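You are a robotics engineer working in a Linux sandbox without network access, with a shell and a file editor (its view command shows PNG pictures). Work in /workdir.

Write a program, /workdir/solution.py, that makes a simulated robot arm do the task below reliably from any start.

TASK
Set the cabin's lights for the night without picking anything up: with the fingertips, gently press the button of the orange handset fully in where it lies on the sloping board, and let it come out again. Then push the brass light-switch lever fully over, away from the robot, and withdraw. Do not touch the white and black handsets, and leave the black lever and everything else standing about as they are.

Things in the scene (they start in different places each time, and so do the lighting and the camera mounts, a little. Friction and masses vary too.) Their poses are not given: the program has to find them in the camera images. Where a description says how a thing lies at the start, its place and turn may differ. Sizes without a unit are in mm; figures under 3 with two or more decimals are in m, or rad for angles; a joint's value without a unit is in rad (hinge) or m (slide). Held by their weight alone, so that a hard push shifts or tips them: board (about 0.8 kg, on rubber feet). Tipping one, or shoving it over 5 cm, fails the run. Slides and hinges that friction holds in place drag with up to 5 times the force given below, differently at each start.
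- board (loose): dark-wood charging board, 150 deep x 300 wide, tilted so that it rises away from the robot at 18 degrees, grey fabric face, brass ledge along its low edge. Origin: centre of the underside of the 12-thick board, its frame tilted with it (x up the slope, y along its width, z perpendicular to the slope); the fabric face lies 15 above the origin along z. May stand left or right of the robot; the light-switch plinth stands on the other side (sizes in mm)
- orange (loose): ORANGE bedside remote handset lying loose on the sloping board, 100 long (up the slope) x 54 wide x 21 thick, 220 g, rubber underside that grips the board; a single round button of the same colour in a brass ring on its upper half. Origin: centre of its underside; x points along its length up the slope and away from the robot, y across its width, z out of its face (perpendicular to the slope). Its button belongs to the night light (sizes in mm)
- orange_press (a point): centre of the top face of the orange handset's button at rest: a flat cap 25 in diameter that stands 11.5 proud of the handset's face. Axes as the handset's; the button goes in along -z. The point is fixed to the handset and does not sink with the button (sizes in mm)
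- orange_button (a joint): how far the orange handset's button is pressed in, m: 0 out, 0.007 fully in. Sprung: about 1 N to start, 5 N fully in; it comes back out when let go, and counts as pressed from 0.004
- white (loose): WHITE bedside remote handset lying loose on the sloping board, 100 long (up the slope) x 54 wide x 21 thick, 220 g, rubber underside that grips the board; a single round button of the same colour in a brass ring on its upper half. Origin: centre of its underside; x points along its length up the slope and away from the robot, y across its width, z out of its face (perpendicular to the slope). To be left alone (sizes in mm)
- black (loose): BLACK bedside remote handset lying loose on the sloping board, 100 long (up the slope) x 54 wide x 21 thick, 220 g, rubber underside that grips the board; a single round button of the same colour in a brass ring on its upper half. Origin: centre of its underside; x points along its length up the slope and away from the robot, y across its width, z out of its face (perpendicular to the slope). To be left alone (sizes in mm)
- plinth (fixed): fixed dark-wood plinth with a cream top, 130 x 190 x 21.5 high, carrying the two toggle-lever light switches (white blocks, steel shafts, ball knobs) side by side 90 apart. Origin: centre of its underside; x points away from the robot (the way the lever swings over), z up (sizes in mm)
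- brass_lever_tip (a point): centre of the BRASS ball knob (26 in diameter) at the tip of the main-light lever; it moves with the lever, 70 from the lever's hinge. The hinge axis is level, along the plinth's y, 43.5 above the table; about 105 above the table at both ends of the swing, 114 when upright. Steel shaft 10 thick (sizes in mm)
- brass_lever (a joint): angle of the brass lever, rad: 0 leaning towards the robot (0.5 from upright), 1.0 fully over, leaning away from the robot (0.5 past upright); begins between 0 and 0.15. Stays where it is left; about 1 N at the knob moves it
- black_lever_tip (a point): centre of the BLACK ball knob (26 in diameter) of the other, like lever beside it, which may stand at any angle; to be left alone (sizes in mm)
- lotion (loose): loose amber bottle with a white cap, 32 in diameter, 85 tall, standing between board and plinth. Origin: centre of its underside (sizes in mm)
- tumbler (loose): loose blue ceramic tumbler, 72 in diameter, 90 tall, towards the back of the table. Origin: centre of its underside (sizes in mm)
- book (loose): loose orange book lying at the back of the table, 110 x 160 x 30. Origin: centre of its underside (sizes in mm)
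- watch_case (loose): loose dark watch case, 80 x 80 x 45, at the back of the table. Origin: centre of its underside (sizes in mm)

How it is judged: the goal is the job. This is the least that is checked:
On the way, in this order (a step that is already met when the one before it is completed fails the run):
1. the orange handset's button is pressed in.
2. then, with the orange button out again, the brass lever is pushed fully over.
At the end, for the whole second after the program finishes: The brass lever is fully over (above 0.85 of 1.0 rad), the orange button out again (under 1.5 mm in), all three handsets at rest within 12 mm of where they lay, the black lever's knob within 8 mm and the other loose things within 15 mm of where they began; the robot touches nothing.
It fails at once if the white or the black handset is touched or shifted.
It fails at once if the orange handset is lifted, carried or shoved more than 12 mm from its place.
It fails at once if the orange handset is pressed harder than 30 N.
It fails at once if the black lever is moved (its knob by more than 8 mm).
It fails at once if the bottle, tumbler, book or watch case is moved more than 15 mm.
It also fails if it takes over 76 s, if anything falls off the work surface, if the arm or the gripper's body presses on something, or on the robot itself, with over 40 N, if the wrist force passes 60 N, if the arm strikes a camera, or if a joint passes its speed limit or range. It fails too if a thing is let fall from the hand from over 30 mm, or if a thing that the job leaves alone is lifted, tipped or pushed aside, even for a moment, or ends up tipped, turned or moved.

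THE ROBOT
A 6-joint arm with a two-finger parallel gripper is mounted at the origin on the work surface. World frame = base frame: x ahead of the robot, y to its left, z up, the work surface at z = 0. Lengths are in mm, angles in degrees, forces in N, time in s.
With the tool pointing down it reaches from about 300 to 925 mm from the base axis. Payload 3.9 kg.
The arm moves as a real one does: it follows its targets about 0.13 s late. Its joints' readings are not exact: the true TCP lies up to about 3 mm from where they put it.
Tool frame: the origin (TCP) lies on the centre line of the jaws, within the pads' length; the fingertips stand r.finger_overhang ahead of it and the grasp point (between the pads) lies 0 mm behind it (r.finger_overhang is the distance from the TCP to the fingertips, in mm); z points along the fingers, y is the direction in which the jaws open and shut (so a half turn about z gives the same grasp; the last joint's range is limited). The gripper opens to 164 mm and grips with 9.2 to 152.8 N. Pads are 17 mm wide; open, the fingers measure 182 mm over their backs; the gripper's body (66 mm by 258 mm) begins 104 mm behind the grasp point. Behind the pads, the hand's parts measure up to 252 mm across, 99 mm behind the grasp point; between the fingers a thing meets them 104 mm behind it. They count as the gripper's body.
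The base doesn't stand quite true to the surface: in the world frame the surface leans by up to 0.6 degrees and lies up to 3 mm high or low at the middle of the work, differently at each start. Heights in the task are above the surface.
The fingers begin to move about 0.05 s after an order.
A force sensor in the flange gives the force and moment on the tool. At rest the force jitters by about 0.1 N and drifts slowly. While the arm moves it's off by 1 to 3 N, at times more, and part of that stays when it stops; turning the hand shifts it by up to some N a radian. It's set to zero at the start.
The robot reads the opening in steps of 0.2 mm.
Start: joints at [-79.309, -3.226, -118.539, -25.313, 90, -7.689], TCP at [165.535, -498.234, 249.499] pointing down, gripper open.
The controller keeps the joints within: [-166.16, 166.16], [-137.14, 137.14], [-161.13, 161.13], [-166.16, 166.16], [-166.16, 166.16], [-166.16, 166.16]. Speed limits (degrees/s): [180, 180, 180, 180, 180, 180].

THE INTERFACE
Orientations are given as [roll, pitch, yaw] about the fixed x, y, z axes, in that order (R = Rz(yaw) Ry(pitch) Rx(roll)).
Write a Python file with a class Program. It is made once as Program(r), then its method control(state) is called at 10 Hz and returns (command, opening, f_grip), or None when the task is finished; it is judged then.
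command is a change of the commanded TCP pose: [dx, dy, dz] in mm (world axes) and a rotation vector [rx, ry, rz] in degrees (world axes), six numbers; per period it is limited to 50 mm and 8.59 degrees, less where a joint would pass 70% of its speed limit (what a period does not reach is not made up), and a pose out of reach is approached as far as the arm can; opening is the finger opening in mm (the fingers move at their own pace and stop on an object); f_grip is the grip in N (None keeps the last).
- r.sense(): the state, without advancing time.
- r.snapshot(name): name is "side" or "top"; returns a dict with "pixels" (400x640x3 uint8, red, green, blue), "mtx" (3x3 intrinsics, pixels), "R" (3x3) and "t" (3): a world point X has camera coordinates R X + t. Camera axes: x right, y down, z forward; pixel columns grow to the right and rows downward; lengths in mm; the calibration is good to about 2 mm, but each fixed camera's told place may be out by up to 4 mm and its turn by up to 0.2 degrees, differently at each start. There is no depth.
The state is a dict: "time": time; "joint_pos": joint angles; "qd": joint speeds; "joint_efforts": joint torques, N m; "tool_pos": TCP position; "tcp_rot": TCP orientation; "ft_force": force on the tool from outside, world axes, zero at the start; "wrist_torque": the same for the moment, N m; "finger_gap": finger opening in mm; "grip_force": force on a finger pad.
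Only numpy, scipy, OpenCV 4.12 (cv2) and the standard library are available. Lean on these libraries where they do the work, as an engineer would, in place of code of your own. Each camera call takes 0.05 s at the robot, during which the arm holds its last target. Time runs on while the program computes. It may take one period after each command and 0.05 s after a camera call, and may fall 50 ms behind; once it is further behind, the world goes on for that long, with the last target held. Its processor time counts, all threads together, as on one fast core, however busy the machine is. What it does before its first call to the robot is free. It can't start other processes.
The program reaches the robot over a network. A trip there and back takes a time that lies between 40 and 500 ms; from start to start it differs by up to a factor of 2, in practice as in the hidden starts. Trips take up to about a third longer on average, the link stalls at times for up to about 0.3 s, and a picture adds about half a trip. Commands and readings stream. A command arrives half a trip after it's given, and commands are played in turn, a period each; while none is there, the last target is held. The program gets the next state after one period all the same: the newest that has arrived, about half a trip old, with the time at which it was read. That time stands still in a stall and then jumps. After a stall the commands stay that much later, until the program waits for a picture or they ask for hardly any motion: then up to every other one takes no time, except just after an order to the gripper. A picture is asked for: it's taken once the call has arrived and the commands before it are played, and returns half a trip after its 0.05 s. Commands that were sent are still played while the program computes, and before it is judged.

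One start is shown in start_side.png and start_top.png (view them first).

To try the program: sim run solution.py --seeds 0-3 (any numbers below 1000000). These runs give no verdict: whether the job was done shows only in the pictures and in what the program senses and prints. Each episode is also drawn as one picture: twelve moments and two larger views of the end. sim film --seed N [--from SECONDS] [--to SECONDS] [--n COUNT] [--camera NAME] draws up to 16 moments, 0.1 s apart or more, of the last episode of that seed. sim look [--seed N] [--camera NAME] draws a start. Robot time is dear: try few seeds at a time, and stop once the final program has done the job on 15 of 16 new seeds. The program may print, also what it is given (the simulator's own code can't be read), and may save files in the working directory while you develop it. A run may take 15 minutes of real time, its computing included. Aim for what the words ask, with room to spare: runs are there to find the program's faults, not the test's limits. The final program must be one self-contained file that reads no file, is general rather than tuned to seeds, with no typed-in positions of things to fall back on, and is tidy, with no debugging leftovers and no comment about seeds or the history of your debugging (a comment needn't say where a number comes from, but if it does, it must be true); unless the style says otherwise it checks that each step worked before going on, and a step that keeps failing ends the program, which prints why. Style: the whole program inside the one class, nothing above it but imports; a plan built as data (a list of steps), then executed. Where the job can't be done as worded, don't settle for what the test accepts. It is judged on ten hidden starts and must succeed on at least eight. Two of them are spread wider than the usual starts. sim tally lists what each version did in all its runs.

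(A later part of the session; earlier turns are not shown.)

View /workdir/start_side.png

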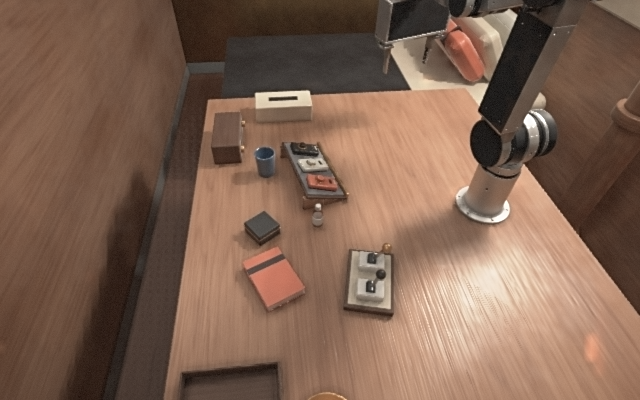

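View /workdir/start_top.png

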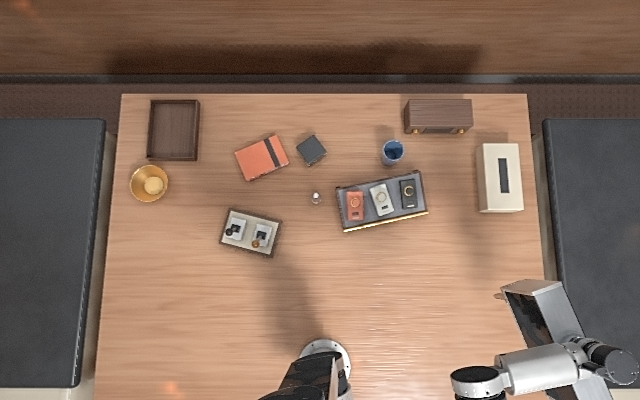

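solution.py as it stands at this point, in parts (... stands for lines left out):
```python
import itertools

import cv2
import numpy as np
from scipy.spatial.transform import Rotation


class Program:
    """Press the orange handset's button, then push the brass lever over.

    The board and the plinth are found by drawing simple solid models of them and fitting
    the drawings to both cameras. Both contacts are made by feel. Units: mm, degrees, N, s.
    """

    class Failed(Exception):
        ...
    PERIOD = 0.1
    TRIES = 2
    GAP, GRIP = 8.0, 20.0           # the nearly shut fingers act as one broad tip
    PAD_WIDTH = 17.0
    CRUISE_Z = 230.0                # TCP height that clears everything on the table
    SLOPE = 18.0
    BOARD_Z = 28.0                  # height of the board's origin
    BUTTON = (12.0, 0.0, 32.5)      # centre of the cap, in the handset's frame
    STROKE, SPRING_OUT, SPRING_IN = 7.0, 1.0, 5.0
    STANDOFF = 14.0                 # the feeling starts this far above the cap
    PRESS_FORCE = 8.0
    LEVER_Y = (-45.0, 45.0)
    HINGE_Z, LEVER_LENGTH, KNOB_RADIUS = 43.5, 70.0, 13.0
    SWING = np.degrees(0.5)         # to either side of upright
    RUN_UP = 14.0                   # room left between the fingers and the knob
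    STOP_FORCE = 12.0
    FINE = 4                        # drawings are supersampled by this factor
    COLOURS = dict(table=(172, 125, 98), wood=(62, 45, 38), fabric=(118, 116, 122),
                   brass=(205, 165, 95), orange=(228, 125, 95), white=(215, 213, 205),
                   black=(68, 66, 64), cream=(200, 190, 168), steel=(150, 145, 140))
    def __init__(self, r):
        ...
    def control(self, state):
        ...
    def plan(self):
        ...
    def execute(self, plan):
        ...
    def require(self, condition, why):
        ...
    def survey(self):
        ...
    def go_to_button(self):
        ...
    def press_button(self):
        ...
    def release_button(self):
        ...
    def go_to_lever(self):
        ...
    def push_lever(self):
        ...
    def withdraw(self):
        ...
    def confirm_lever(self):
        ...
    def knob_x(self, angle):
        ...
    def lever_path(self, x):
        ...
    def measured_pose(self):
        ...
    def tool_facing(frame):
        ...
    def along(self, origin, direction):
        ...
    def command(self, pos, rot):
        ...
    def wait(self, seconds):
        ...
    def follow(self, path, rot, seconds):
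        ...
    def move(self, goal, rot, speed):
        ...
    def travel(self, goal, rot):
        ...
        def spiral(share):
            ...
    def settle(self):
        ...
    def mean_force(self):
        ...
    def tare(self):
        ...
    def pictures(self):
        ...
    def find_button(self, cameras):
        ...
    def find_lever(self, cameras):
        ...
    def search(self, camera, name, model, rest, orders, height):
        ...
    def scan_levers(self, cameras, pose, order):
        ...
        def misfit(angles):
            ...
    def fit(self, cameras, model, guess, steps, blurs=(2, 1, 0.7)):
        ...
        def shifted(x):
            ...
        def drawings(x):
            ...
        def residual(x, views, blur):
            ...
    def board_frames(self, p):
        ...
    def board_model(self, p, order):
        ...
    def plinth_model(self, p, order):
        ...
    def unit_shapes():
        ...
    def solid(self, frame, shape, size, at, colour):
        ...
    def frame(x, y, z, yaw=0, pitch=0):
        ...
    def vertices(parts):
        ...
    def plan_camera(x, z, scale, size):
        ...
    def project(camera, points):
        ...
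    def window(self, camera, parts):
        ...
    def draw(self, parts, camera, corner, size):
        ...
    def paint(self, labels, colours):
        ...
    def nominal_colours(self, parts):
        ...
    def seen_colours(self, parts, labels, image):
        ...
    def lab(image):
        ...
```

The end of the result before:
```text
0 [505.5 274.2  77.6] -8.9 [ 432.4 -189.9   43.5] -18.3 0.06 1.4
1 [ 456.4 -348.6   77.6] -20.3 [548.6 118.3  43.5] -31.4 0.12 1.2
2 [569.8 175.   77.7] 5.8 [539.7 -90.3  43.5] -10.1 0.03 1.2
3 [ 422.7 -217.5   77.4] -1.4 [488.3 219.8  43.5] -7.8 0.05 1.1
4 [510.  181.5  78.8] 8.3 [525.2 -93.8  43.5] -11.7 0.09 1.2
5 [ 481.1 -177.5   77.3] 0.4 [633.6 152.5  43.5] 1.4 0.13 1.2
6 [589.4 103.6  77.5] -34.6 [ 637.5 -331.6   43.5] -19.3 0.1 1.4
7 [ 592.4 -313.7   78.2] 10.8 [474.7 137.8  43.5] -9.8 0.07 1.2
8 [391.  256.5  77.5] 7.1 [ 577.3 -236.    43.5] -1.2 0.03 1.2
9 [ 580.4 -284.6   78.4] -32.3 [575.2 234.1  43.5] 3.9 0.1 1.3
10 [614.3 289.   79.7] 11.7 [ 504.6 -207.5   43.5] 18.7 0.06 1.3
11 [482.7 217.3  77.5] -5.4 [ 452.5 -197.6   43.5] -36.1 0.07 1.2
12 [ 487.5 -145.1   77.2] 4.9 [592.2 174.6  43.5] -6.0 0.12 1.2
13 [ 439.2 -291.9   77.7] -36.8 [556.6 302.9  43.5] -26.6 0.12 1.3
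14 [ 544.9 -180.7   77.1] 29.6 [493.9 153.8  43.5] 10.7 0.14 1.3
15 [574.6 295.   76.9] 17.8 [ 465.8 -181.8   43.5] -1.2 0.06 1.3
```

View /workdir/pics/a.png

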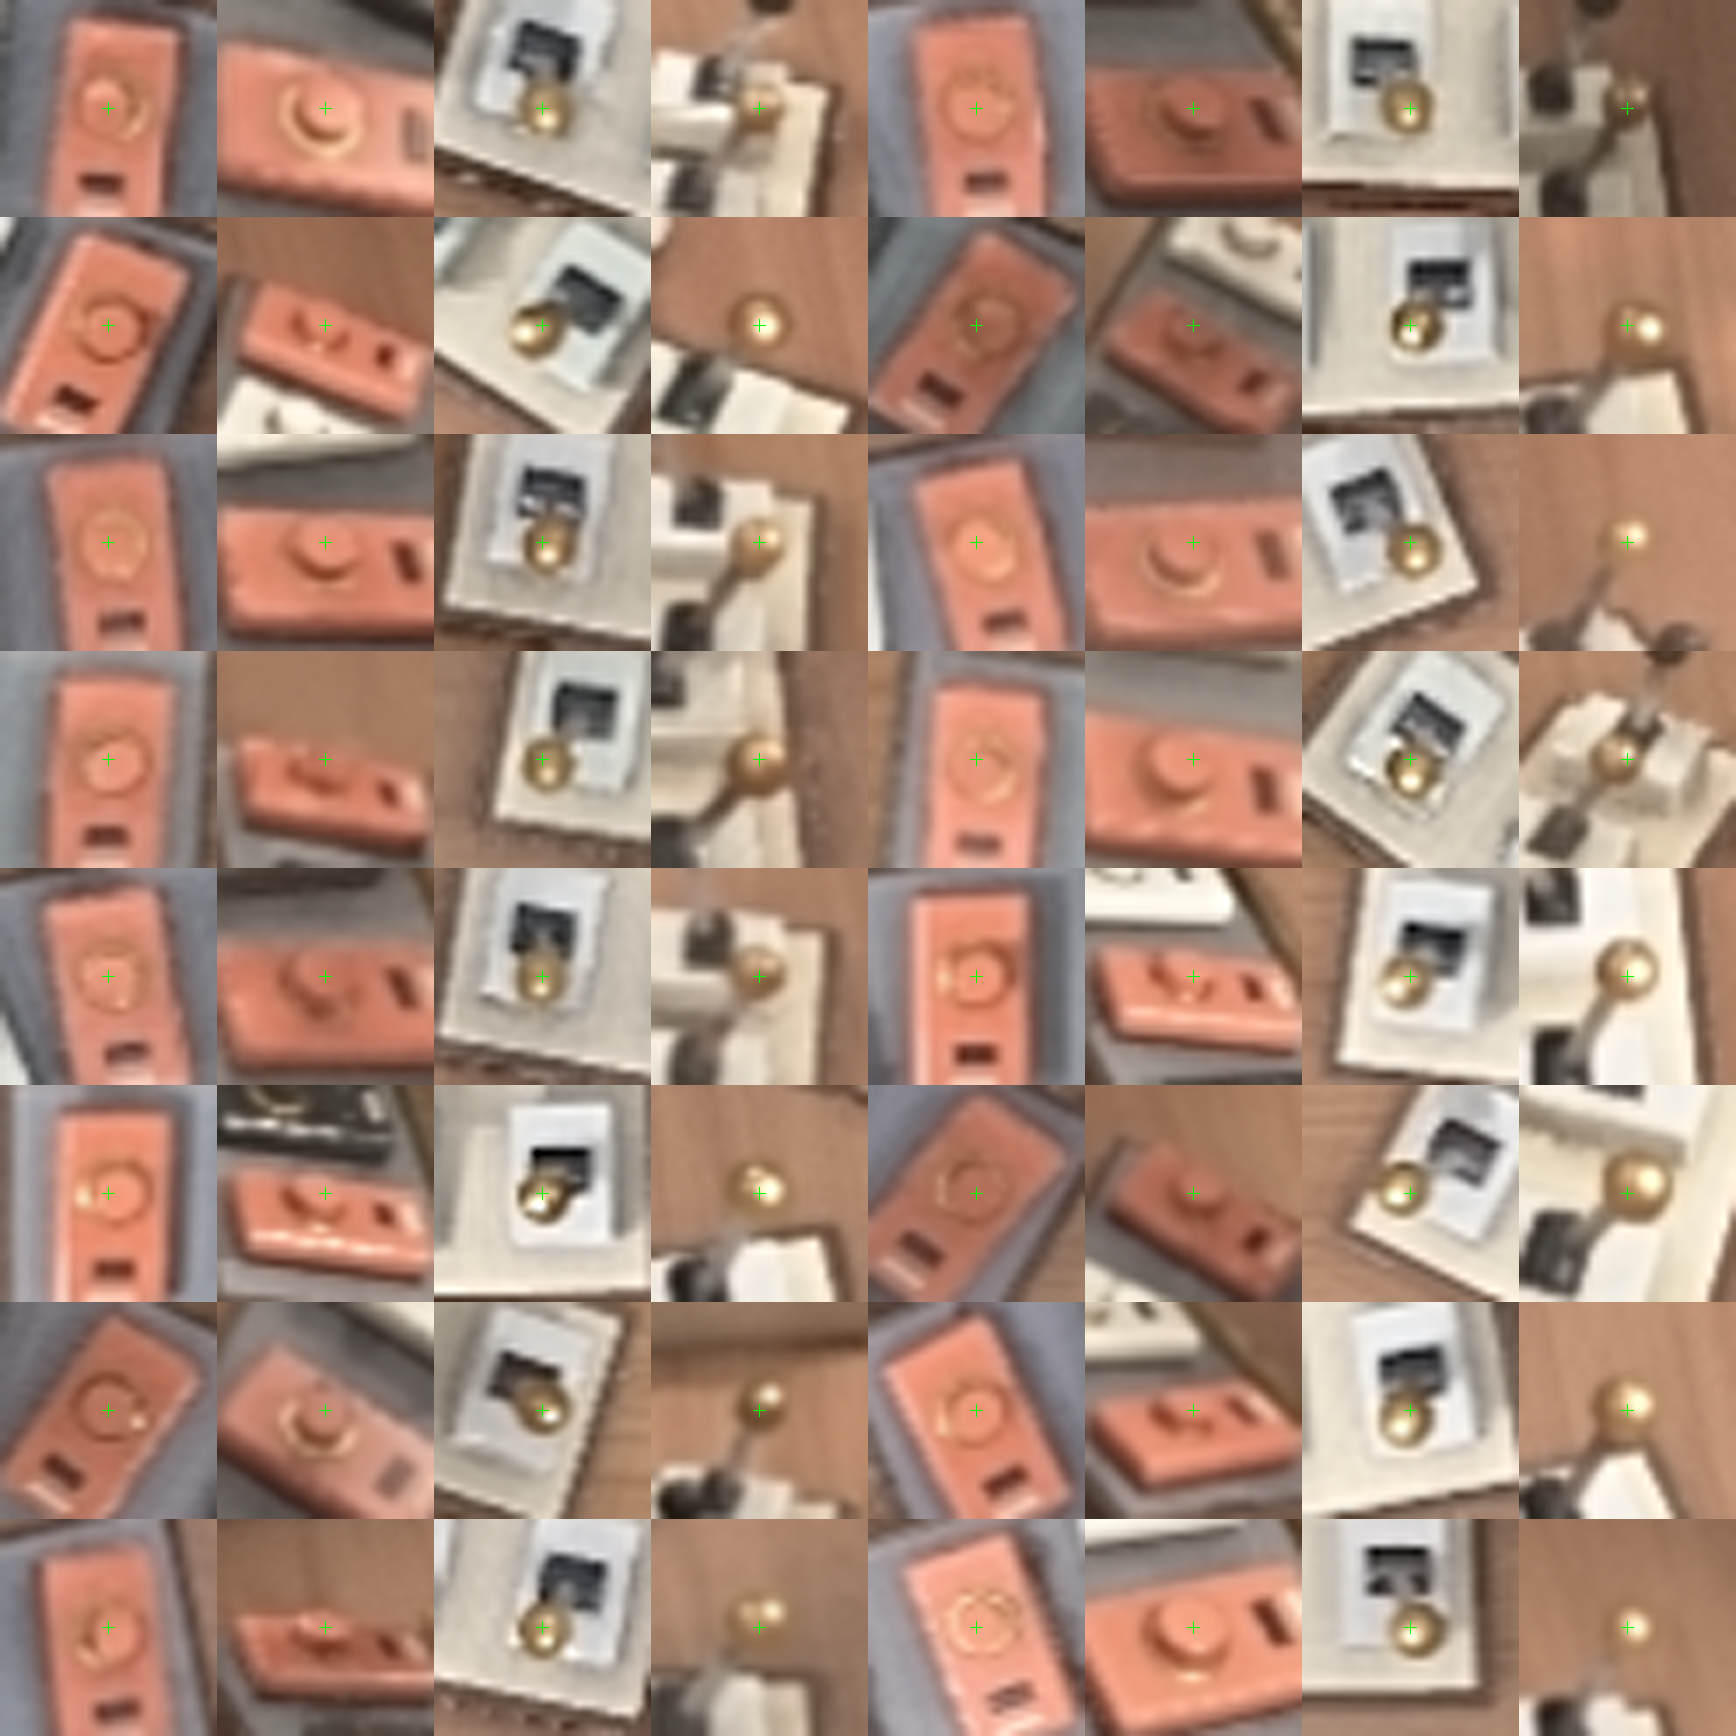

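```bash
cd /workdir; cat > mk.sh <<'E'
sed 's/^class Program:/class Base:/' solution.py > dev.py
cat >> dev.py <<'F'

import pickle, os
class Program(Base):
    def __init__(s, r):
        s.log=[]; s.pics=[]; super().__init__(r)
    def pictures(s):
        p=super().pictures(); s.pics.append(p); return p
    def control(s, st):
        out=super().control(st)
        g=s.runner; names=[]
        while g is not None and g.gi_frame is not None:
            names.append(g.gi_code.co_name); g=g.gi_yieldfrom
        s.log.append((names[1:],dict(st),s.pos.copy(),s.zero.copy()))
        if out is None:
            n=len([f for f in os.listdir('data') if f.startswith('log')])
            pickle.dump(dict(log=s.log,pics=s.pics,button=s.button,hinge=s.hinge),open('data/log%03d.pkl'%n,'wb')); print('log',n)
        return out
F
E
cat > show.py <<'E'
import pickle,sys,numpy as np
np.set_printoptions(precision=2,suppress=True,linewidth=200)
d=pickle.load(open('data/log%03d.pkl'%int(sys.argv[1]),'rb'))
last=None
for names,st,pos,zero in d['log']:
    if not names: continue
    T=d['button'] if 'button' in names[0] else d['hinge']
    loc=lambda p:T[:3,:3].T@(p-T[:3,3])
    if names!=last or any(a in names[0] for a in sys.argv[2:]):
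        print('%.2f'%st['time'],'/'.join(names[:2]),'cmd',loc(pos),'at',loc(st['tool_pos']),'F',T[:3,:3].T@(st['ft_force']-zero),'qd %.2f gap %.1f'%(np.abs(st['qd']).max(),st['finger_gap']))
    last=names
E
sh mk.sh; sim run dev.py --seeds 0; python3 show.py 0 press release push; ls -t pics | head -2
```

```text
seed 0: ran (34.82 s, 1.8 s of it while the program computed)
  peaks (forces smoothed over 0.04 s; joint_speed as a share of its limit): {'wrist_N': 19.73, 'joint_speed': 0.27}
  printed:
    Button: in by 7.6 mm at 17.3 N.
    Button: follows the fingers out with 1.3 N.
    Lever: stopped +4.5 mm from the expected end at 14.0 N.
    Lever: seen at 0.99 rad.
    Done: button pressed and out again, brass lever over.
    log 0
seed 0 drawn, picture: /workdir/pics/film_17_0.png
1 run
0.00 survey/wait cmd [-156.36 -376.58  205.87] at [-156.36 -376.58  205.87] F [0. 0. 0.] qd 0.09 gap 164.1
2.27 go_to_button/travel cmd [-163.16 -821.29  196.47] at [-164.58 -822.01  196.9 ] F [ 0.11 -0.27  0.05] qd 0.07 gap 164.1
5.97 go_to_button/travel cmd [ 26.47  -3.67 167.24] at [ 38.02 -19.4  167.76] F [-7.3  -3.85  0.29] qd 13.30 gap 8.0
6.67 go_to_button/move cmd [-0.    0.   82.72] at [ 13.78  -1.38 124.78] F [-6.94 -4.17 -0.59] qd 40.87 gap 8.0
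7.48 go_to_button/settle cmd [-0. -0. 25.] at [ 0.3   0.14 45.7 ] F [-7.4  -3.81 -0.36] qd 21.64 gap 8.0
8.07 go_to_button/tare cmd [-0. -0. 25.] at [ 0.23 -0.05 25.3 ] F [-7.1  -3.77 -0.12] qd 0.15 gap 8.0
8.38 press_button cmd [ 0.  -0.  24.4] at [ 0.11 -0.12 25.12] F [ 0.   -0.15 -0.34] qd 0.21 gap 8.0
8.46 press_button cmd [-0.  -0.  23.8] at [ 0.13 -0.14 25.12] F [ 0.08 -0.12  0.22] qd 0.06 gap 8.0
8.57 press_button cmd [-0.   0.  23.2] at [ 0.11 -0.13 25.11] F [ 0.01 -0.38  0.14] qd 0.06 gap 8.0
8.65 press_button cmd [-0.  -0.  22.6] at [ 0.08 -0.15 25.04] F [ 0.07 -0.46  0.1 ] qd 0.37 gap 8.0
8.78 press_button cmd [-0. -0. 22.] at [ 0.1  -0.12 24.59] F [ 0.47 -0.24 -0.14] qd 1.07 gap 8.0
8.88 press_button cmd [ 0.  -0.  21.4] at [ 0.08 -0.1  24.04] F [-0.23 -0.35 -0.19] qd 1.19 gap 8.0
8.97 press_button cmd [-0.  -0.  20.8] at [ 0.09 -0.11 23.43] F [ 0.   -0.86  0.14] qd 1.11 gap 8.0
9.07 press_button cmd [-0.  -0.  20.2] at [ 0.09 -0.12 22.88] F [-0.54 -0.86  0.08] qd 1.15 gap 8.0
9.18 press_button cmd [ 0.  -0.  19.6] at [ 0.1  -0.15 22.21] F [-0.3  -0.54  0.45] qd 1.20 gap 8.0
9.27 press_button cmd [-0. -0. 19.] at [ 0.06 -0.14 21.64] F [ 0.07 -0.37  0.48] qd 1.21 gap 8.0
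9.38 press_button cmd [-0.  -0.  18.4] at [ 0.06 -0.17 21.  ] F [ 0.12 -0.18  0.19] qd 1.24 gap 8.0
9.45 press_button cmd [-0.  -0.  17.8] at [ 0.07 -0.11 20.57] F [-0.3  -0.37  0.05] qd 1.17 gap 8.0
9.58 press_button cmd [-0.  -0.  17.2] at [ 0.02 -0.18 19.75] F [-0.27 -0.55  0.08] qd 1.12 gap 8.0
9.63 press_button cmd [-0.  -0.  16.6] at [ 0.03 -0.16 19.44] F [-0.13 -0.39 -0.07] qd 1.19 gap 8.0
9.77 press_button cmd [-0. -0. 16.] at [ 0.01 -0.19 18.62] F [-0.5  -0.72  0.35] qd 1.18 gap 8.0
9.88 press_button cmd [-0.  -0.  15.4] at [-0.02 -0.19 17.96] F [-0.15 -0.55  0.19] qd 1.25 gap 8.0
9.97 press_button cmd [ 0.   0.  14.8] at [-0.04 -0.18 17.39] F [-0.59 -1.12  1.48] qd 1.17 gap 8.0
10.07 press_button cmd [-0.  -0.  14.2] at [-0.07 -0.22 16.82] F [-0.42 -0.94  1.63] qd 1.14 gap 8.0
10.14 press_button cmd [-0.  -0.  13.6] at [-0.04 -0.18 16.42] F [-0.37 -0.25  1.9 ] qd 1.21 gap 8.0
10.27 press_button cmd [-0. -0. 13.] at [-0.09 -0.18 15.67] F [-0.13 -0.32  1.92] qd 1.19 gap 8.0
10.35 press_button cmd [-0.  -0.  12.4] at [-0.08 -0.2  15.15] F [ 0.23 -0.49  2.35] qd 1.23 gap 8.0
10.47 press_button cmd [-0.  -0.  11.8] at [-0.06 -0.17 14.51] F [0.81 0.59 2.87] qd 1.17 gap 8.0
10.58 press_button cmd [-0.  -0.  11.2] at [-0.06 -0.19 13.8 ] F [0.29 0.15 3.18] qd 1.27 gap 8.0
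10.64 press_button cmd [-0.   0.  10.6] at [-0.07 -0.18 13.4 ] F [ 0.09 -0.36  3.37] qd 1.13 gap 8.0
10.78 press_button cmd [-0.   0.  10.6] at [ 0.01 -0.14 12.59] F [-0.49 -0.56  4.29] qd 1.19 gap 8.0
10.86 press_button cmd [-0.   0.  10.6] at [-0.04 -0.13 12.13] F [-0.54 -0.36  4.6 ] qd 1.13 gap 8.0
10.97 press_button cmd [ 0.   -0.   10.01] at [-0.05 -0.15 11.39] F [-0.85 -0.79  4.56] qd 1.19 gap 8.0
11.06 press_button cmd [-0.   -0.    9.55] at [ 0.02 -0.13 10.96] F [-0.9  -0.83  4.53] qd 0.76 gap 8.0
11.18 press_button cmd [-0.   -0.    9.48] at [-0.   -0.14 10.72] F [-1.8  -0.93  4.63] qd 0.19 gap 8.0
11.28 press_button cmd [-0.   -0.    9.48] at [-0.01 -0.12 10.6 ] F [-2.28 -0.97  4.96] qd 0.66 gap 8.0
11.38 press_button/wait cmd [-0.   -0.    9.48] at [ 0.02 -0.06 10.27] F [-3.84 -2.52  9.11] qd 1.05 gap 8.0
11.45 press_button/wait cmd [-0.   -0.    9.48] at [ 0.11  0.02 10.14] F [-6.   -4.14 13.86] qd 0.79 gap 8.0
11.57 press_button/wait cmd [-0.   -0.    9.48] at [ 0.22  0.03 10.05] F [-7.38 -5.93 16.94] qd 0.14 gap 8.0
11.68 press_button/wait cmd [-0.   -0.    9.48] at [ 0.16  0.07 10.01] F [-7.41 -5.9  17.41] qd 0.11 gap 8.0
11.78 press_button/wait cmd [-0.   -0.    9.48] at [ 0.15  0.04 10.  ] F [-7.39 -6.03 17.33] qd 0.15 gap 8.0
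11.88 release_button/move cmd [-0.   -0.    9.82] at [0.14 0.05 9.99] F [-7.69 -6.3  17.25] qd 0.09 gap 8.0
11.97 release_button/move cmd [-0.   -0.   10.79] at [ 0.17  0.08 10.04] F [-7.57 -6.48 17.12] qd 0.08 gap 8.0
12.07 release_button/move cmd [-0.   -0.   12.18] at [0.12 0.07 9.98] F [-7.68 -5.94 17.32] qd 0.06 gap 8.0
12.18 release_button/move cmd [-0.   -0.   13.72] at [0.12 0.06 9.98] F [-7.59 -6.39 17.28] qd 0.09 gap 8.0
12.28 release_button/move cmd [-0.   -0.   15.11] at [ 0.17  0.04 10.07] F [-7.62 -5.75 15.29] qd 1.06 gap 8.0
12.38 release_button/move cmd [-0.   -0.   16.07] at [ 0.04 -0.1  10.47] F [-3.1  -0.7   5.16] qd 2.30 gap 8.0
12.48 release_button/move cmd [-0.   -0.   16.42] at [ 0.05 -0.2  11.52] F [-2.22  0.8   4.18] qd 3.11 gap 8.0
12.55 release_button/settle cmd [-0.   -0.   16.42] at [ 0.03 -0.21 12.48] F [-2.72  0.92  3.63] qd 3.24 gap 8.0
12.68 release_button/settle cmd [-0.   -0.   16.42] at [ 0.11 -0.14 14.38] F [-3.17 -0.72  1.74] qd 2.54 gap 8.0
12.78 release_button/settle cmd [-0.   -0.   16.42] at [ 0.33 -0.13 15.62] F [-2.12 -0.06  1.4 ] qd 1.72 gap 8.0
12.86 release_button/settle cmd [-0.   -0.   16.42] at [ 0.45 -0.12 16.22] F [-1.7  -0.37  0.94] qd 0.84 gap 8.0
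12.97 release_button/settle cmd [-0.   -0.   16.42] at [ 0.5  -0.1  16.51] F [-1.36 -0.65  0.82] qd 0.23 gap 8.0
13.07 release_button/mean_force cmd [-0.   -0.   16.42] at [ 0.49 -0.1  16.56] F [-0.8  -0.67  0.76] qd 0.08 gap 8.0
13.18 release_button/mean_force cmd [-0.   -0.   16.42] at [ 0.46 -0.08 16.61] F [-1.16 -0.94  0.82] qd 0.20 gap 8.0
13.26 release_button/mean_force cmd [-0.   -0.   16.42] at [ 0.47 -0.07 16.65] F [-0.2  -0.82  0.72] qd 0.11 gap 8.0
13.36 release_button/move cmd [-0.   -0.   16.77] at [ 0.45 -0.1  16.65] F [-0.06 -0.48  0.83] qd 0.06 gap 8.0
13.47 release_button/move cmd [-0.   -0.   17.72] at [ 0.41 -0.09 16.64] F [ 0.41 -0.66  0.77] qd 0.06 gap 8.0
13.58 release_button/move cmd [-0.   -0.   19.02] at [ 0.42 -0.14 16.65] F [ 0.96 -0.14  0.97] qd 0.09 gap 8.0
13.68 release_button/move cmd [ 0.   -0.   20.32] at [ 0.4  -0.12 16.73] F [ 0.82 -0.26  0.76] qd 0.28 gap 8.0
13.78 release_button/move cmd [-0.   -0.   21.27] at [ 0.4  -0.16 17.05] F [ 1.18 -0.23  0.54] qd 1.20 gap 8.0
13.88 release_button/move cmd [-0.   -0.   21.62] at [ 0.14 -0.19 17.72] F [-0.14  0.09 -0.03] qd 2.38 gap 8.0
13.96 release_button/settle cmd [-0.   -0.   21.62] at [-0.18 -0.27 18.48] F [-0.99 -0.36  0.17] qd 2.40 gap 8.0
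14.06 release_button/settle cmd [-0.   -0.   21.62] at [-0.1  -0.16 19.8 ] F [-0.46  0.21 -0.34] qd 2.32 gap 8.0
14.18 release_button/settle cmd [-0.   -0.   21.62] at [-0.06 -0.13 20.99] F [-0.45 -0.04 -0.32] qd 1.43 gap 8.0
14.26 release_button/settle cmd [-0.   -0.   21.62] at [-0.07 -0.12 21.43] F [-0.49 -0.34 -0.48] qd 0.56 gap 8.0
14.37 release_button/settle cmd [-0.   -0.   21.62] at [-0.02 -0.12 21.65] F [-0.55 -0.24 -0.32] qd 0.12 gap 8.0
14.48 release_button/mean_force cmd [-0.   -0.   21.62] at [ 0.   -0.11 21.68] F [-0.42 -0.32 -0.55] qd 0.03 gap 8.0
14.57 release_button/mean_force cmd [-0.   -0.   21.62] at [-0.07 -0.1  21.65] F [-0.23 -0.37 -0.37] qd 0.05 gap 8.0
14.68 release_button/mean_force cmd [-0.   -0.   21.62] at [ 0.   -0.14 21.67] F [-0.56 -0.23 -0.6 ] qd 0.08 gap 8.0
14.78 release_button/move cmd [-0.   -0.   26.01] at [-0.04 -0.13 21.68] F [-0.26 -0.31 -0.68] qd 0.18 gap 8.0
14.86 release_button/move cmd [-0.   -0.   37.51] at [-0.01 -0.18 21.66] F [-0.42 -0.48 -0.51] qd 0.05 gap 8.0
14.97 release_button/move cmd [-0.   -0.   51.73] at [ 0.01 -0.13 21.68] F [-0.31 -0.32 -0.58] qd 0.14 gap 8.0
15.08 release_button/move cmd [-0.   -0.   63.23] at [-0.06 -0.21 22.41] F [-0.67 -0.08 -0.96] qd 4.77 gap 8.0
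15.14 release_button/move cmd [-0.   -0.   67.62] at [-0.14 -0.27 24.32] F [-0.97 -0.24 -2.  ] qd 10.48 gap 8.0
15.26 go_to_lever/travel cmd [-97.58 462.77 104.27] at [-87.51 462.58  66.06] F [ 0.19 -0.5  -1.75] qd 22.41 gap 8.0
15.85 go_to_lever/travel cmd [-96.02 460.04 186.5 ] at [-97.73 462.34 131.85] F [-0.18 -0.17 -1.3 ] qd 44.85 gap 8.0
17.98 go_to_lever/travel cmd [-65.31   0.   178.  ] at [-56.14  23.04 185.65] F [-0.86  0.48  2.45] qd 19.36 gap 8.0
18.38 go_to_lever/move cmd [-65.31   0.   126.72] at [-63.95   0.02 179.05] F [0.04 1.45 5.79] qd 28.47 gap 8.0
19.37 go_to_lever/settle cmd [-65.31   0.    58.43] at [-64.81  -0.1   76.61] F [-0.4   0.47  1.29] qd 27.01 gap 8.0
19.95 go_to_lever/tare cmd [-65.31   0.    58.43] at [-65.1   -0.15  58.77] F [-0.35  0.85  2.88] qd 0.10 gap 8.0
20.27 push_lever cmd [-62.81  -0.    58.43] at [-65.2   -0.09  58.61] F [-0.07 -0.16  0.01] qd 0.05 gap 8.0
20.38 push_lever cmd [-60.31   0.    58.43] at [-65.23  -0.11  58.59] F [-0.01  0.07  0.06] qd 0.08 gap 8.0
20.48 push_lever cmd [-57.81   0.    58.43] at [-65.24  -0.1   58.54] F [-0.02  0.03 -0.07] qd 0.07 gap 8.0
20.57 push_lever cmd [-55.33  -0.    58.43] at [-65.33  -0.05  58.22] F [0.16 0.07 0.4 ] qd 1.67 gap 8.0
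20.68 push_lever cmd [-54.21  -0.    58.99] at [-64.21  -0.26  57.76] F [-0.15 -0.   -0.81] qd 3.21 gap 8.0
20.77 push_lever cmd [-51.71   0.    60.54] at [-61.43  -0.41  58.09] F [-0.59 -0.21 -0.33] qd 3.58 gap 8.0
20.88 push_lever cmd [-49.21   0.    61.98] at [-58.68  -0.35  58.28] F [-0.26 -0.42 -0.46] qd 3.61 gap 8.0
20.98 push_lever cmd [-46.71   0.    63.3 ] at [-56.15  -0.31  58.54] F [-0.15 -0.06 -1.04] qd 2.79 gap 8.0
21.08 push_lever cmd [-44.21   0.    64.51] at [-53.95  -0.27  59.4 ] F [-0.32 -0.5  -0.78] qd 3.58 gap 8.0
21.18 push_lever cmd [-42.02   0.    65.48] at [-52.02  -0.23  60.48] F [-0.78 -0.24 -0.47] qd 4.33 gap 8.0
21.28 push_lever cmd [-39.52  -0.    66.49] at [-49.36  -0.15  61.99] F [-0.76  0.72 -0.6 ] qd 4.62 gap 8.0
21.37 push_lever cmd [-37.31  -0.    67.31] at [-47.31  -0.14  63.07] F [-1.39  0.11 -0.55] qd 4.41 gap 8.0
21.48 push_lever cmd [-35.21  -0.    68.01] at [-45.21  -0.15  63.96] F [-8.36  0.77  4.46] qd 4.11 gap 8.0
21.56 push_lever cmd [-33.26   0.    68.6 ] at [-43.26  -0.22  64.95] F [-9.75  1.47  7.29] qd 4.12 gap 8.0
21.67 push_lever cmd [-30.76   0.    69.28] at [-40.42  -0.21  66.33] F [-10.73   2.12  10.26] qd 4.17 gap 8.0
21.77 push_lever cmd [-28.26   0.    69.87] at [-37.76  -0.29  67.47] F [-8.97  1.92  9.14] qd 3.79 gap 8.0
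21.88 push_lever cmd [-25.76  -0.    70.36] at [-35.57  -0.31  68.24] F [-9.36  0.69  9.77] qd 3.48 gap 8.0
21.98 push_lever cmd [-23.43   0.    70.74] at [-33.43  -0.32  68.93] F [-8.61  0.92  8.63] qd 3.63 gap 8.0
22.07 push_lever cmd [-21.32  -0.    70.99] at [-31.32  -0.3   69.49] F [-7.3   0.78  8.42] qd 3.95 gap 8.0
22.15 push_lever cmd [-19.23  -0.    70.9 ] at [-29.23  -0.36  70.01] F [-7.16  0.59  6.56] qd 3.90 gap 8.0
22.15 push_lever cmd [-19.23  -0.    70.9 ] at [-29.23  -0.36  70.01] F [-7.16  0.59  6.56] qd 3.90 gap 8.0
22.37 push_lever cmd [-16.73  -0.    70.69] at [-24.01  -0.33  70.99] F [-6.26  1.12  6.  ] qd 3.38 gap 8.0
22.46 push_lever cmd [-14.23   0.    70.4 ] at [-22.18  -0.37  71.22] F [-5.49  0.79  5.46] qd 2.23 gap 8.0
22.57 push_lever cmd [-11.73   0.    70.02] at [-20.39  -0.36  71.28] F [-5.52  0.22  5.2 ] qd 2.28 gap 8.0
22.65 push_lever cmd [-9.55 -0.   69.62] at [-19.55  -0.37  71.26] F [-5.18 -0.14  4.91] qd 1.04 gap 8.0
22.76 push_lever cmd [-8.3   0.   69.35] at [-18.3   -0.34  71.17] F [-5.89  0.01  5.05] qd 2.48 gap 8.0
22.88 push_lever cmd [-5.8  -0.   68.75] at [-15.79  -0.33  70.78] F [-5.15  0.41  4.67] qd 3.54 gap 8.0
22.97 push_lever cmd [-3.96  0.   68.25] at [-13.96  -0.3   70.36] F [-5.07 -1.09  4.36] qd 3.74 gap 8.0
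23.07 push_lever cmd [-1.46  0.   67.47] at [-11.38  -0.31  69.97] F [-4.23 -0.8   4.68] qd 3.48 gap 8.0
23.14 push_lever cmd [-0.04  0.   66.99] at [-10.04  -0.32  69.76] F [-4.32  0.1   3.85] qd 2.78 gap 8.0
23.24 push_lever cmd [ 1.76  0.   66.33] at [-8.24 -0.3  69.34] F [-5.04 -0.32  4.3 ] qd 3.42 gap 8.0
23.37 push_lever cmd [ 4.06  0.   65.41] at [-5.57 -0.3  68.75] F [-4.26  0.25  4.18] qd 3.39 gap 8.0
23.48 push_lever cmd [ 4.06  0.   65.41] at [-2.98 -0.27 68.02] F [-3.95  0.1   3.76] qd 3.87 gap 8.0
23.57 push_lever cmd [ 4.06  0.   65.41] at [-1.33 -0.28 67.55] F [-3.49 -0.48  3.43] qd 3.13 gap 8.0
23.68 push_lever cmd [ 4.06  0.   65.41] at [ 0.58 -0.24 66.91] F [-4.6  -1.21  3.82] qd 3.41 gap 8.0
23.77 push_lever cmd [ 4.06  0.   65.41] at [ 2.4  -0.19 66.22] F [-3.85 -0.53  3.36] qd 3.64 gap 8.0
23.86 push_lever cmd [ 5.15  0.   64.94] at [ 3.65 -0.18 65.74] F [-3.46 -0.72  2.88] qd 1.42 gap 8.0
23.95 push_lever cmd [ 5.51  0.   64.78] at [ 4.01 -0.17 65.55] F [-3.53 -0.54  2.95] qd 0.29 gap 8.0
24.06 push_lever cmd [ 5.61 -0.   64.73] at [ 4.11 -0.18 65.56] F [-3.71 -0.8   2.74] qd 0.12 gap 8.0
24.06 push_lever cmd [ 5.61 -0.   64.73] at [ 4.11 -0.18 65.56] F [-3.71 -0.8   2.74] qd 0.12 gap 8.0
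24.06 push_lever cmd [ 5.61 -0.   64.73] at [ 4.11 -0.18 65.56] F [-3.71 -0.8   2.74] qd 0.12 gap 8.0
24.35 push_lever cmd [ 6.59  0.   64.28] at [ 5.09 -0.1  65.1 ] F [-3.26 -0.92  3.07] qd 1.10 gap 8.0
24.48 push_lever cmd [ 7.03 -0.   64.07] at [ 5.53 -0.12 64.89] F [-3.83 -1.2   3.3 ] qd 0.39 gap 8.0
24.56 push_lever cmd [ 7.13 -0.   64.03] at [ 5.63 -0.14 64.85] F [-3.78 -0.96  3.3 ] qd 0.14 gap 8.0
24.67 push_lever cmd [ 7.31  0.   63.94] at [ 5.81 -0.14 64.82] F [-4.23 -0.93  3.57] qd 0.85 gap 8.0
24.77 push_lever cmd [ 7.97 -0.   63.62] at [ 6.47 -0.12 64.52] F [-4.31 -0.8   3.39] qd 1.15 gap 8.0
24.87 push_lever cmd [ 8.38  0.   63.41] at [ 6.88 -0.09 64.28] F [-3.88 -0.98  3.03] qd 0.73 gap 8.0
24.97 push_lever cmd [ 8.6 -0.  63.3] at [ 7.1  -0.09 64.12] F [-4.04 -0.74  3.37] qd 0.34 gap 8.0
25.07 push_lever cmd [ 8.99  0.   63.1 ] at [ 7.49 -0.12 64.09] F [-3.83 -0.93  3.37] qd 0.71 gap 8.0
25.17 push_lever cmd [ 9.38  0.   62.9 ] at [ 7.88 -0.08 63.85] F [-3.75 -0.73  2.79] qd 0.96 gap 8.0
25.27 push_lever cmd [ 9.8   0.   62.68] at [ 8.3  -0.09 63.59] F [-3.81 -0.82  3.15] qd 0.71 gap 8.0
25.36 push_lever cmd [10.09 -0.   62.53] at [ 8.59 -0.12 63.48] F [-3.71 -0.62  2.85] qd 0.67 gap 8.0
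25.46 push_lever cmd [10.48 -0.   62.32] at [ 8.98 -0.11 63.33] F [-3.96 -0.71  2.95] qd 0.74 gap 8.0
25.57 push_lever cmd [10.87  0.   62.1 ] at [ 9.37 -0.1  63.06] F [-3.65 -0.82  3.33] qd 0.78 gap 8.0
25.67 push_lever cmd [11.2   0.   61.92] at [ 9.7  -0.07 62.85] F [-3.42 -0.8   3.33] qd 0.76 gap 8.0
25.75 push_lever cmd [11.53 -0.   61.74] at [10.03 -0.12 62.72] F [-3.66 -0.92  3.72] qd 0.73 gap 8.0
25.78 push_lever cmd [11.65 -0.   61.66] at [10.15 -0.08 62.68] F [-3.53 -0.42  3.66] qd 0.85 gap 8.0
25.97 push_lever cmd [12.34  0.   61.43] at [10.84 -0.1  62.31] F [-3.68 -0.92  3.76] qd 0.82 gap 8.0
26.07 push_lever cmd [12.7   0.   61.43] at [11.2  -0.09 62.15] F [-3.22 -0.64  3.68] qd 0.38 gap 8.0
26.13 push_lever cmd [12.83  0.   61.43] at [11.33 -0.09 62.13] F [-3.59 -0.77  3.51] qd 0.43 gap 8.0
26.27 push_lever cmd [13.27  0.   61.43] at [11.77 -0.08 61.82] F [-3.58 -1.03  3.13] qd 1.12 gap 8.0
26.35 push_lever cmd [13.74  0.   61.43] at [12.24 -0.07 61.66] F [-3.37 -0.86  3.07] qd 0.82 gap 8.0
26.47 push_lever cmd [14.14  0.   61.43] at [12.64 -0.1  61.54] F [-3.37 -1.    2.85] qd 0.36 gap 8.0
26.57 push_lever cmd [14.39 -0.   61.43] at [12.89 -0.07 61.52] F [-3.79 -1.12  2.25] qd 0.38 gap 8.0
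26.68 push_lever cmd [14.76  0.   61.43] at [13.26 -0.08 61.49] F [-4.46 -1.09  0.91] qd 0.61 gap 8.0
26.78 push_lever cmd [15.11  0.   61.43] at [13.61 -0.07 61.39] F [-4.2  -1.53 -0.21] qd 0.56 gap 8.0
26.88 push_lever cmd [15.4  -0.   61.43] at [13.9  -0.03 61.3 ] F [-4.82 -1.57 -0.77] qd 0.59 gap 8.0
26.92 push_lever cmd [15.51  0.   61.43] at [14.01 -0.05 61.31] F [-4.69 -1.48 -1.1 ] qd 0.53 gap 8.0
26.92 push_lever cmd [15.51  0.   61.43] at [14.01 -0.05 61.31] F [-4.69 -1.48 -1.1 ] qd 0.53 gap 8.0
27.18 push_lever cmd [16.24 -0.   61.43] at [14.74 -0.04 61.26] F [-5.15 -1.37 -3.01] qd 0.20 gap 8.0
27.26 push_lever cmd [16.29  0.   61.43] at [14.79 -0.05 61.22] F [-5.3  -1.19 -3.6 ] qd 0.19 gap 8.0
27.38 push_lever cmd [16.42  0.   61.43] at [14.92 -0.02 61.15] F [-5.39 -1.53 -3.71] qd 0.34 gap 8.0
27.48 push_lever cmd [16.61  0.   61.43] at [15.11 -0.03 61.14] F [-5.84 -1.34 -3.79] qd 0.40 gap 8.0
27.57 push_lever cmd [16.9   0.   61.43] at [15.4  -0.02 61.08] F [-5.58 -1.62 -3.85] qd 0.59 gap 8.0
27.68 push_lever cmd [17.15  0.   61.43] at [15.65 -0.03 61.  ] F [-6.01 -1.41 -4.51] qd 0.25 gap 8.0
27.76 push_lever cmd [17.25 -0.   61.43] at [15.75 -0.01 60.96] F [-6.1  -1.46 -4.62] qd 0.24 gap 8.0
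27.87 push_lever cmd [17.39  0.   61.43] at [15.89  0.02 60.94] F [-6.24 -1.99 -4.61] qd 0.26 gap 8.0
27.98 push_lever cmd [17.56 -0.   61.43] at [16.06  0.02 60.85] F [-6.79 -1.87 -5.15] qd 0.31 gap 8.0
28.07 push_lever cmd [17.75  0.   61.43] at [16.25  0.03 60.82] F [-6.17 -2.09 -5.2 ] qd 0.30 gap 8.0
28.16 push_lever cmd [17.84 -0.   61.43] at [16.34 -0.03 60.75] F [-7.26 -1.77 -4.46] qd 0.23 gap 8.0
28.27 push_lever cmd [17.9  -0.   61.43] at [16.4  -0.03 60.71] F [-8.87 -1.67 -3.21] qd 0.14 gap 8.0
28.37 push_lever cmd [17.97  0.   61.43] at [16.47 -0.02 60.68] F [-10.41  -1.56  -1.83] qd 0.14 gap 8.0
28.42 push_lever cmd [18.05  0.   61.43] at [16.55 -0.04 60.69] F [-11.46  -1.19  -0.81] qd 0.19 gap 8.0
28.42 push_lever cmd [18.05  0.   61.43] at [16.55 -0.04 60.69] F [-11.46  -1.19  -0.81] qd 0.19 gap 8.0
28.68 push_lever/move cmd [15.05  0.   61.43] at [16.58 -0.06 60.57] F [-13.96  -0.84   1.88] qd 0.09 gap 8.0
28.76 push_lever/move cmd [ 9.05 -0.   61.43] at [16.61 -0.04 60.58] F [-14.35  -0.68   2.12] qd 0.07 gap 8.0
28.86 push_lever/move cmd [ 6.05 -0.   61.43] at [16.6  -0.03 60.53] F [-15.03  -0.35   2.68] qd 0.10 gap 8.0
28.98 withdraw/move cmd [ 6.05 -0.   65.2 ] at [16.47 -0.   60.61] F [-9.79 -1.12 -0.95] qd 1.35 gap 8.0
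29.88 withdraw/travel cmd [  6.05  -0.   196.19] at [  6.42   0.25 154.21] F [-0.25  0.77 -0.94] qd 38.23 gap 8.0
30.07 withdraw/travel cmd [  6.1   -3.43 205.87] at [  6.31   0.27 180.66] F [ 0.16 -0.2   0.56] qd 14.71 gap 8.0
31.76 withdraw/travel cmd [-156.36 -376.58  205.87] at [-120.63 -339.19  205.9 ] F [ 3.99  3.91 -0.37] qd 27.59 gap 8.0
31.82 withdraw/settle cmd [-156.36 -376.58  205.87] at [-129.92 -349.44  205.9 ] F [ 5.8   4.04 -0.31] qd 23.62 gap 8.0
32.36 confirm_lever/wait cmd [-156.36 -376.58  205.87] at [-156.28 -376.53  205.97] F [ 6.46  4.46 -0.49] qd 0.09 gap 8.0
film_17_0.png
a.png
```

View /workdir/pics/film_17_0.png

```bash
cd /workdir; sim film --seed 0 --from 9 --to 28 --n 6 --camera side
```

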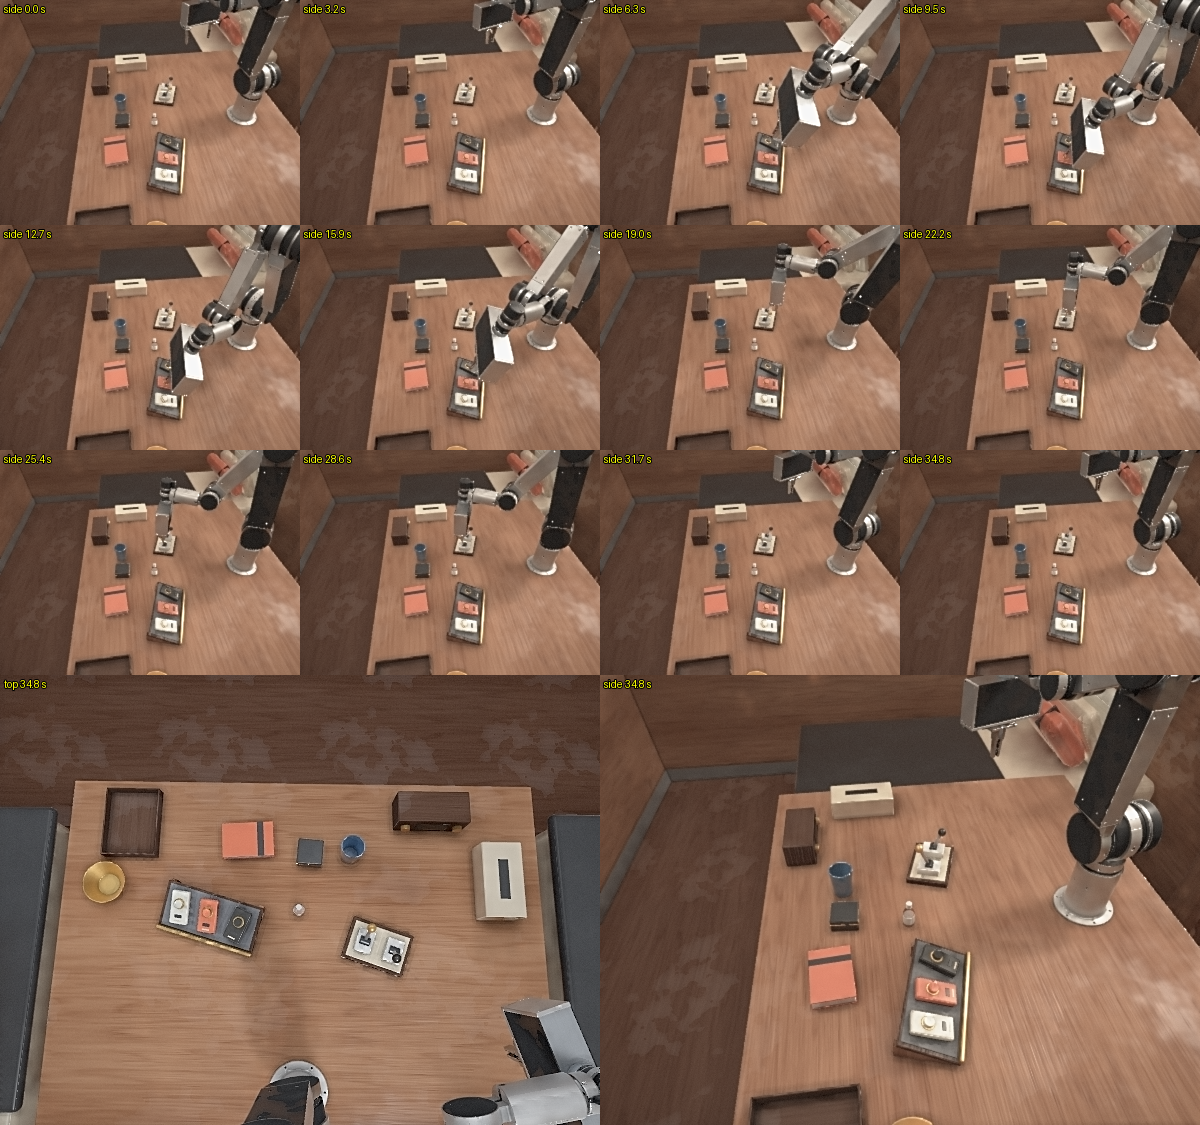

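```text
picture: /workdir/pics/part_0_0.png
```

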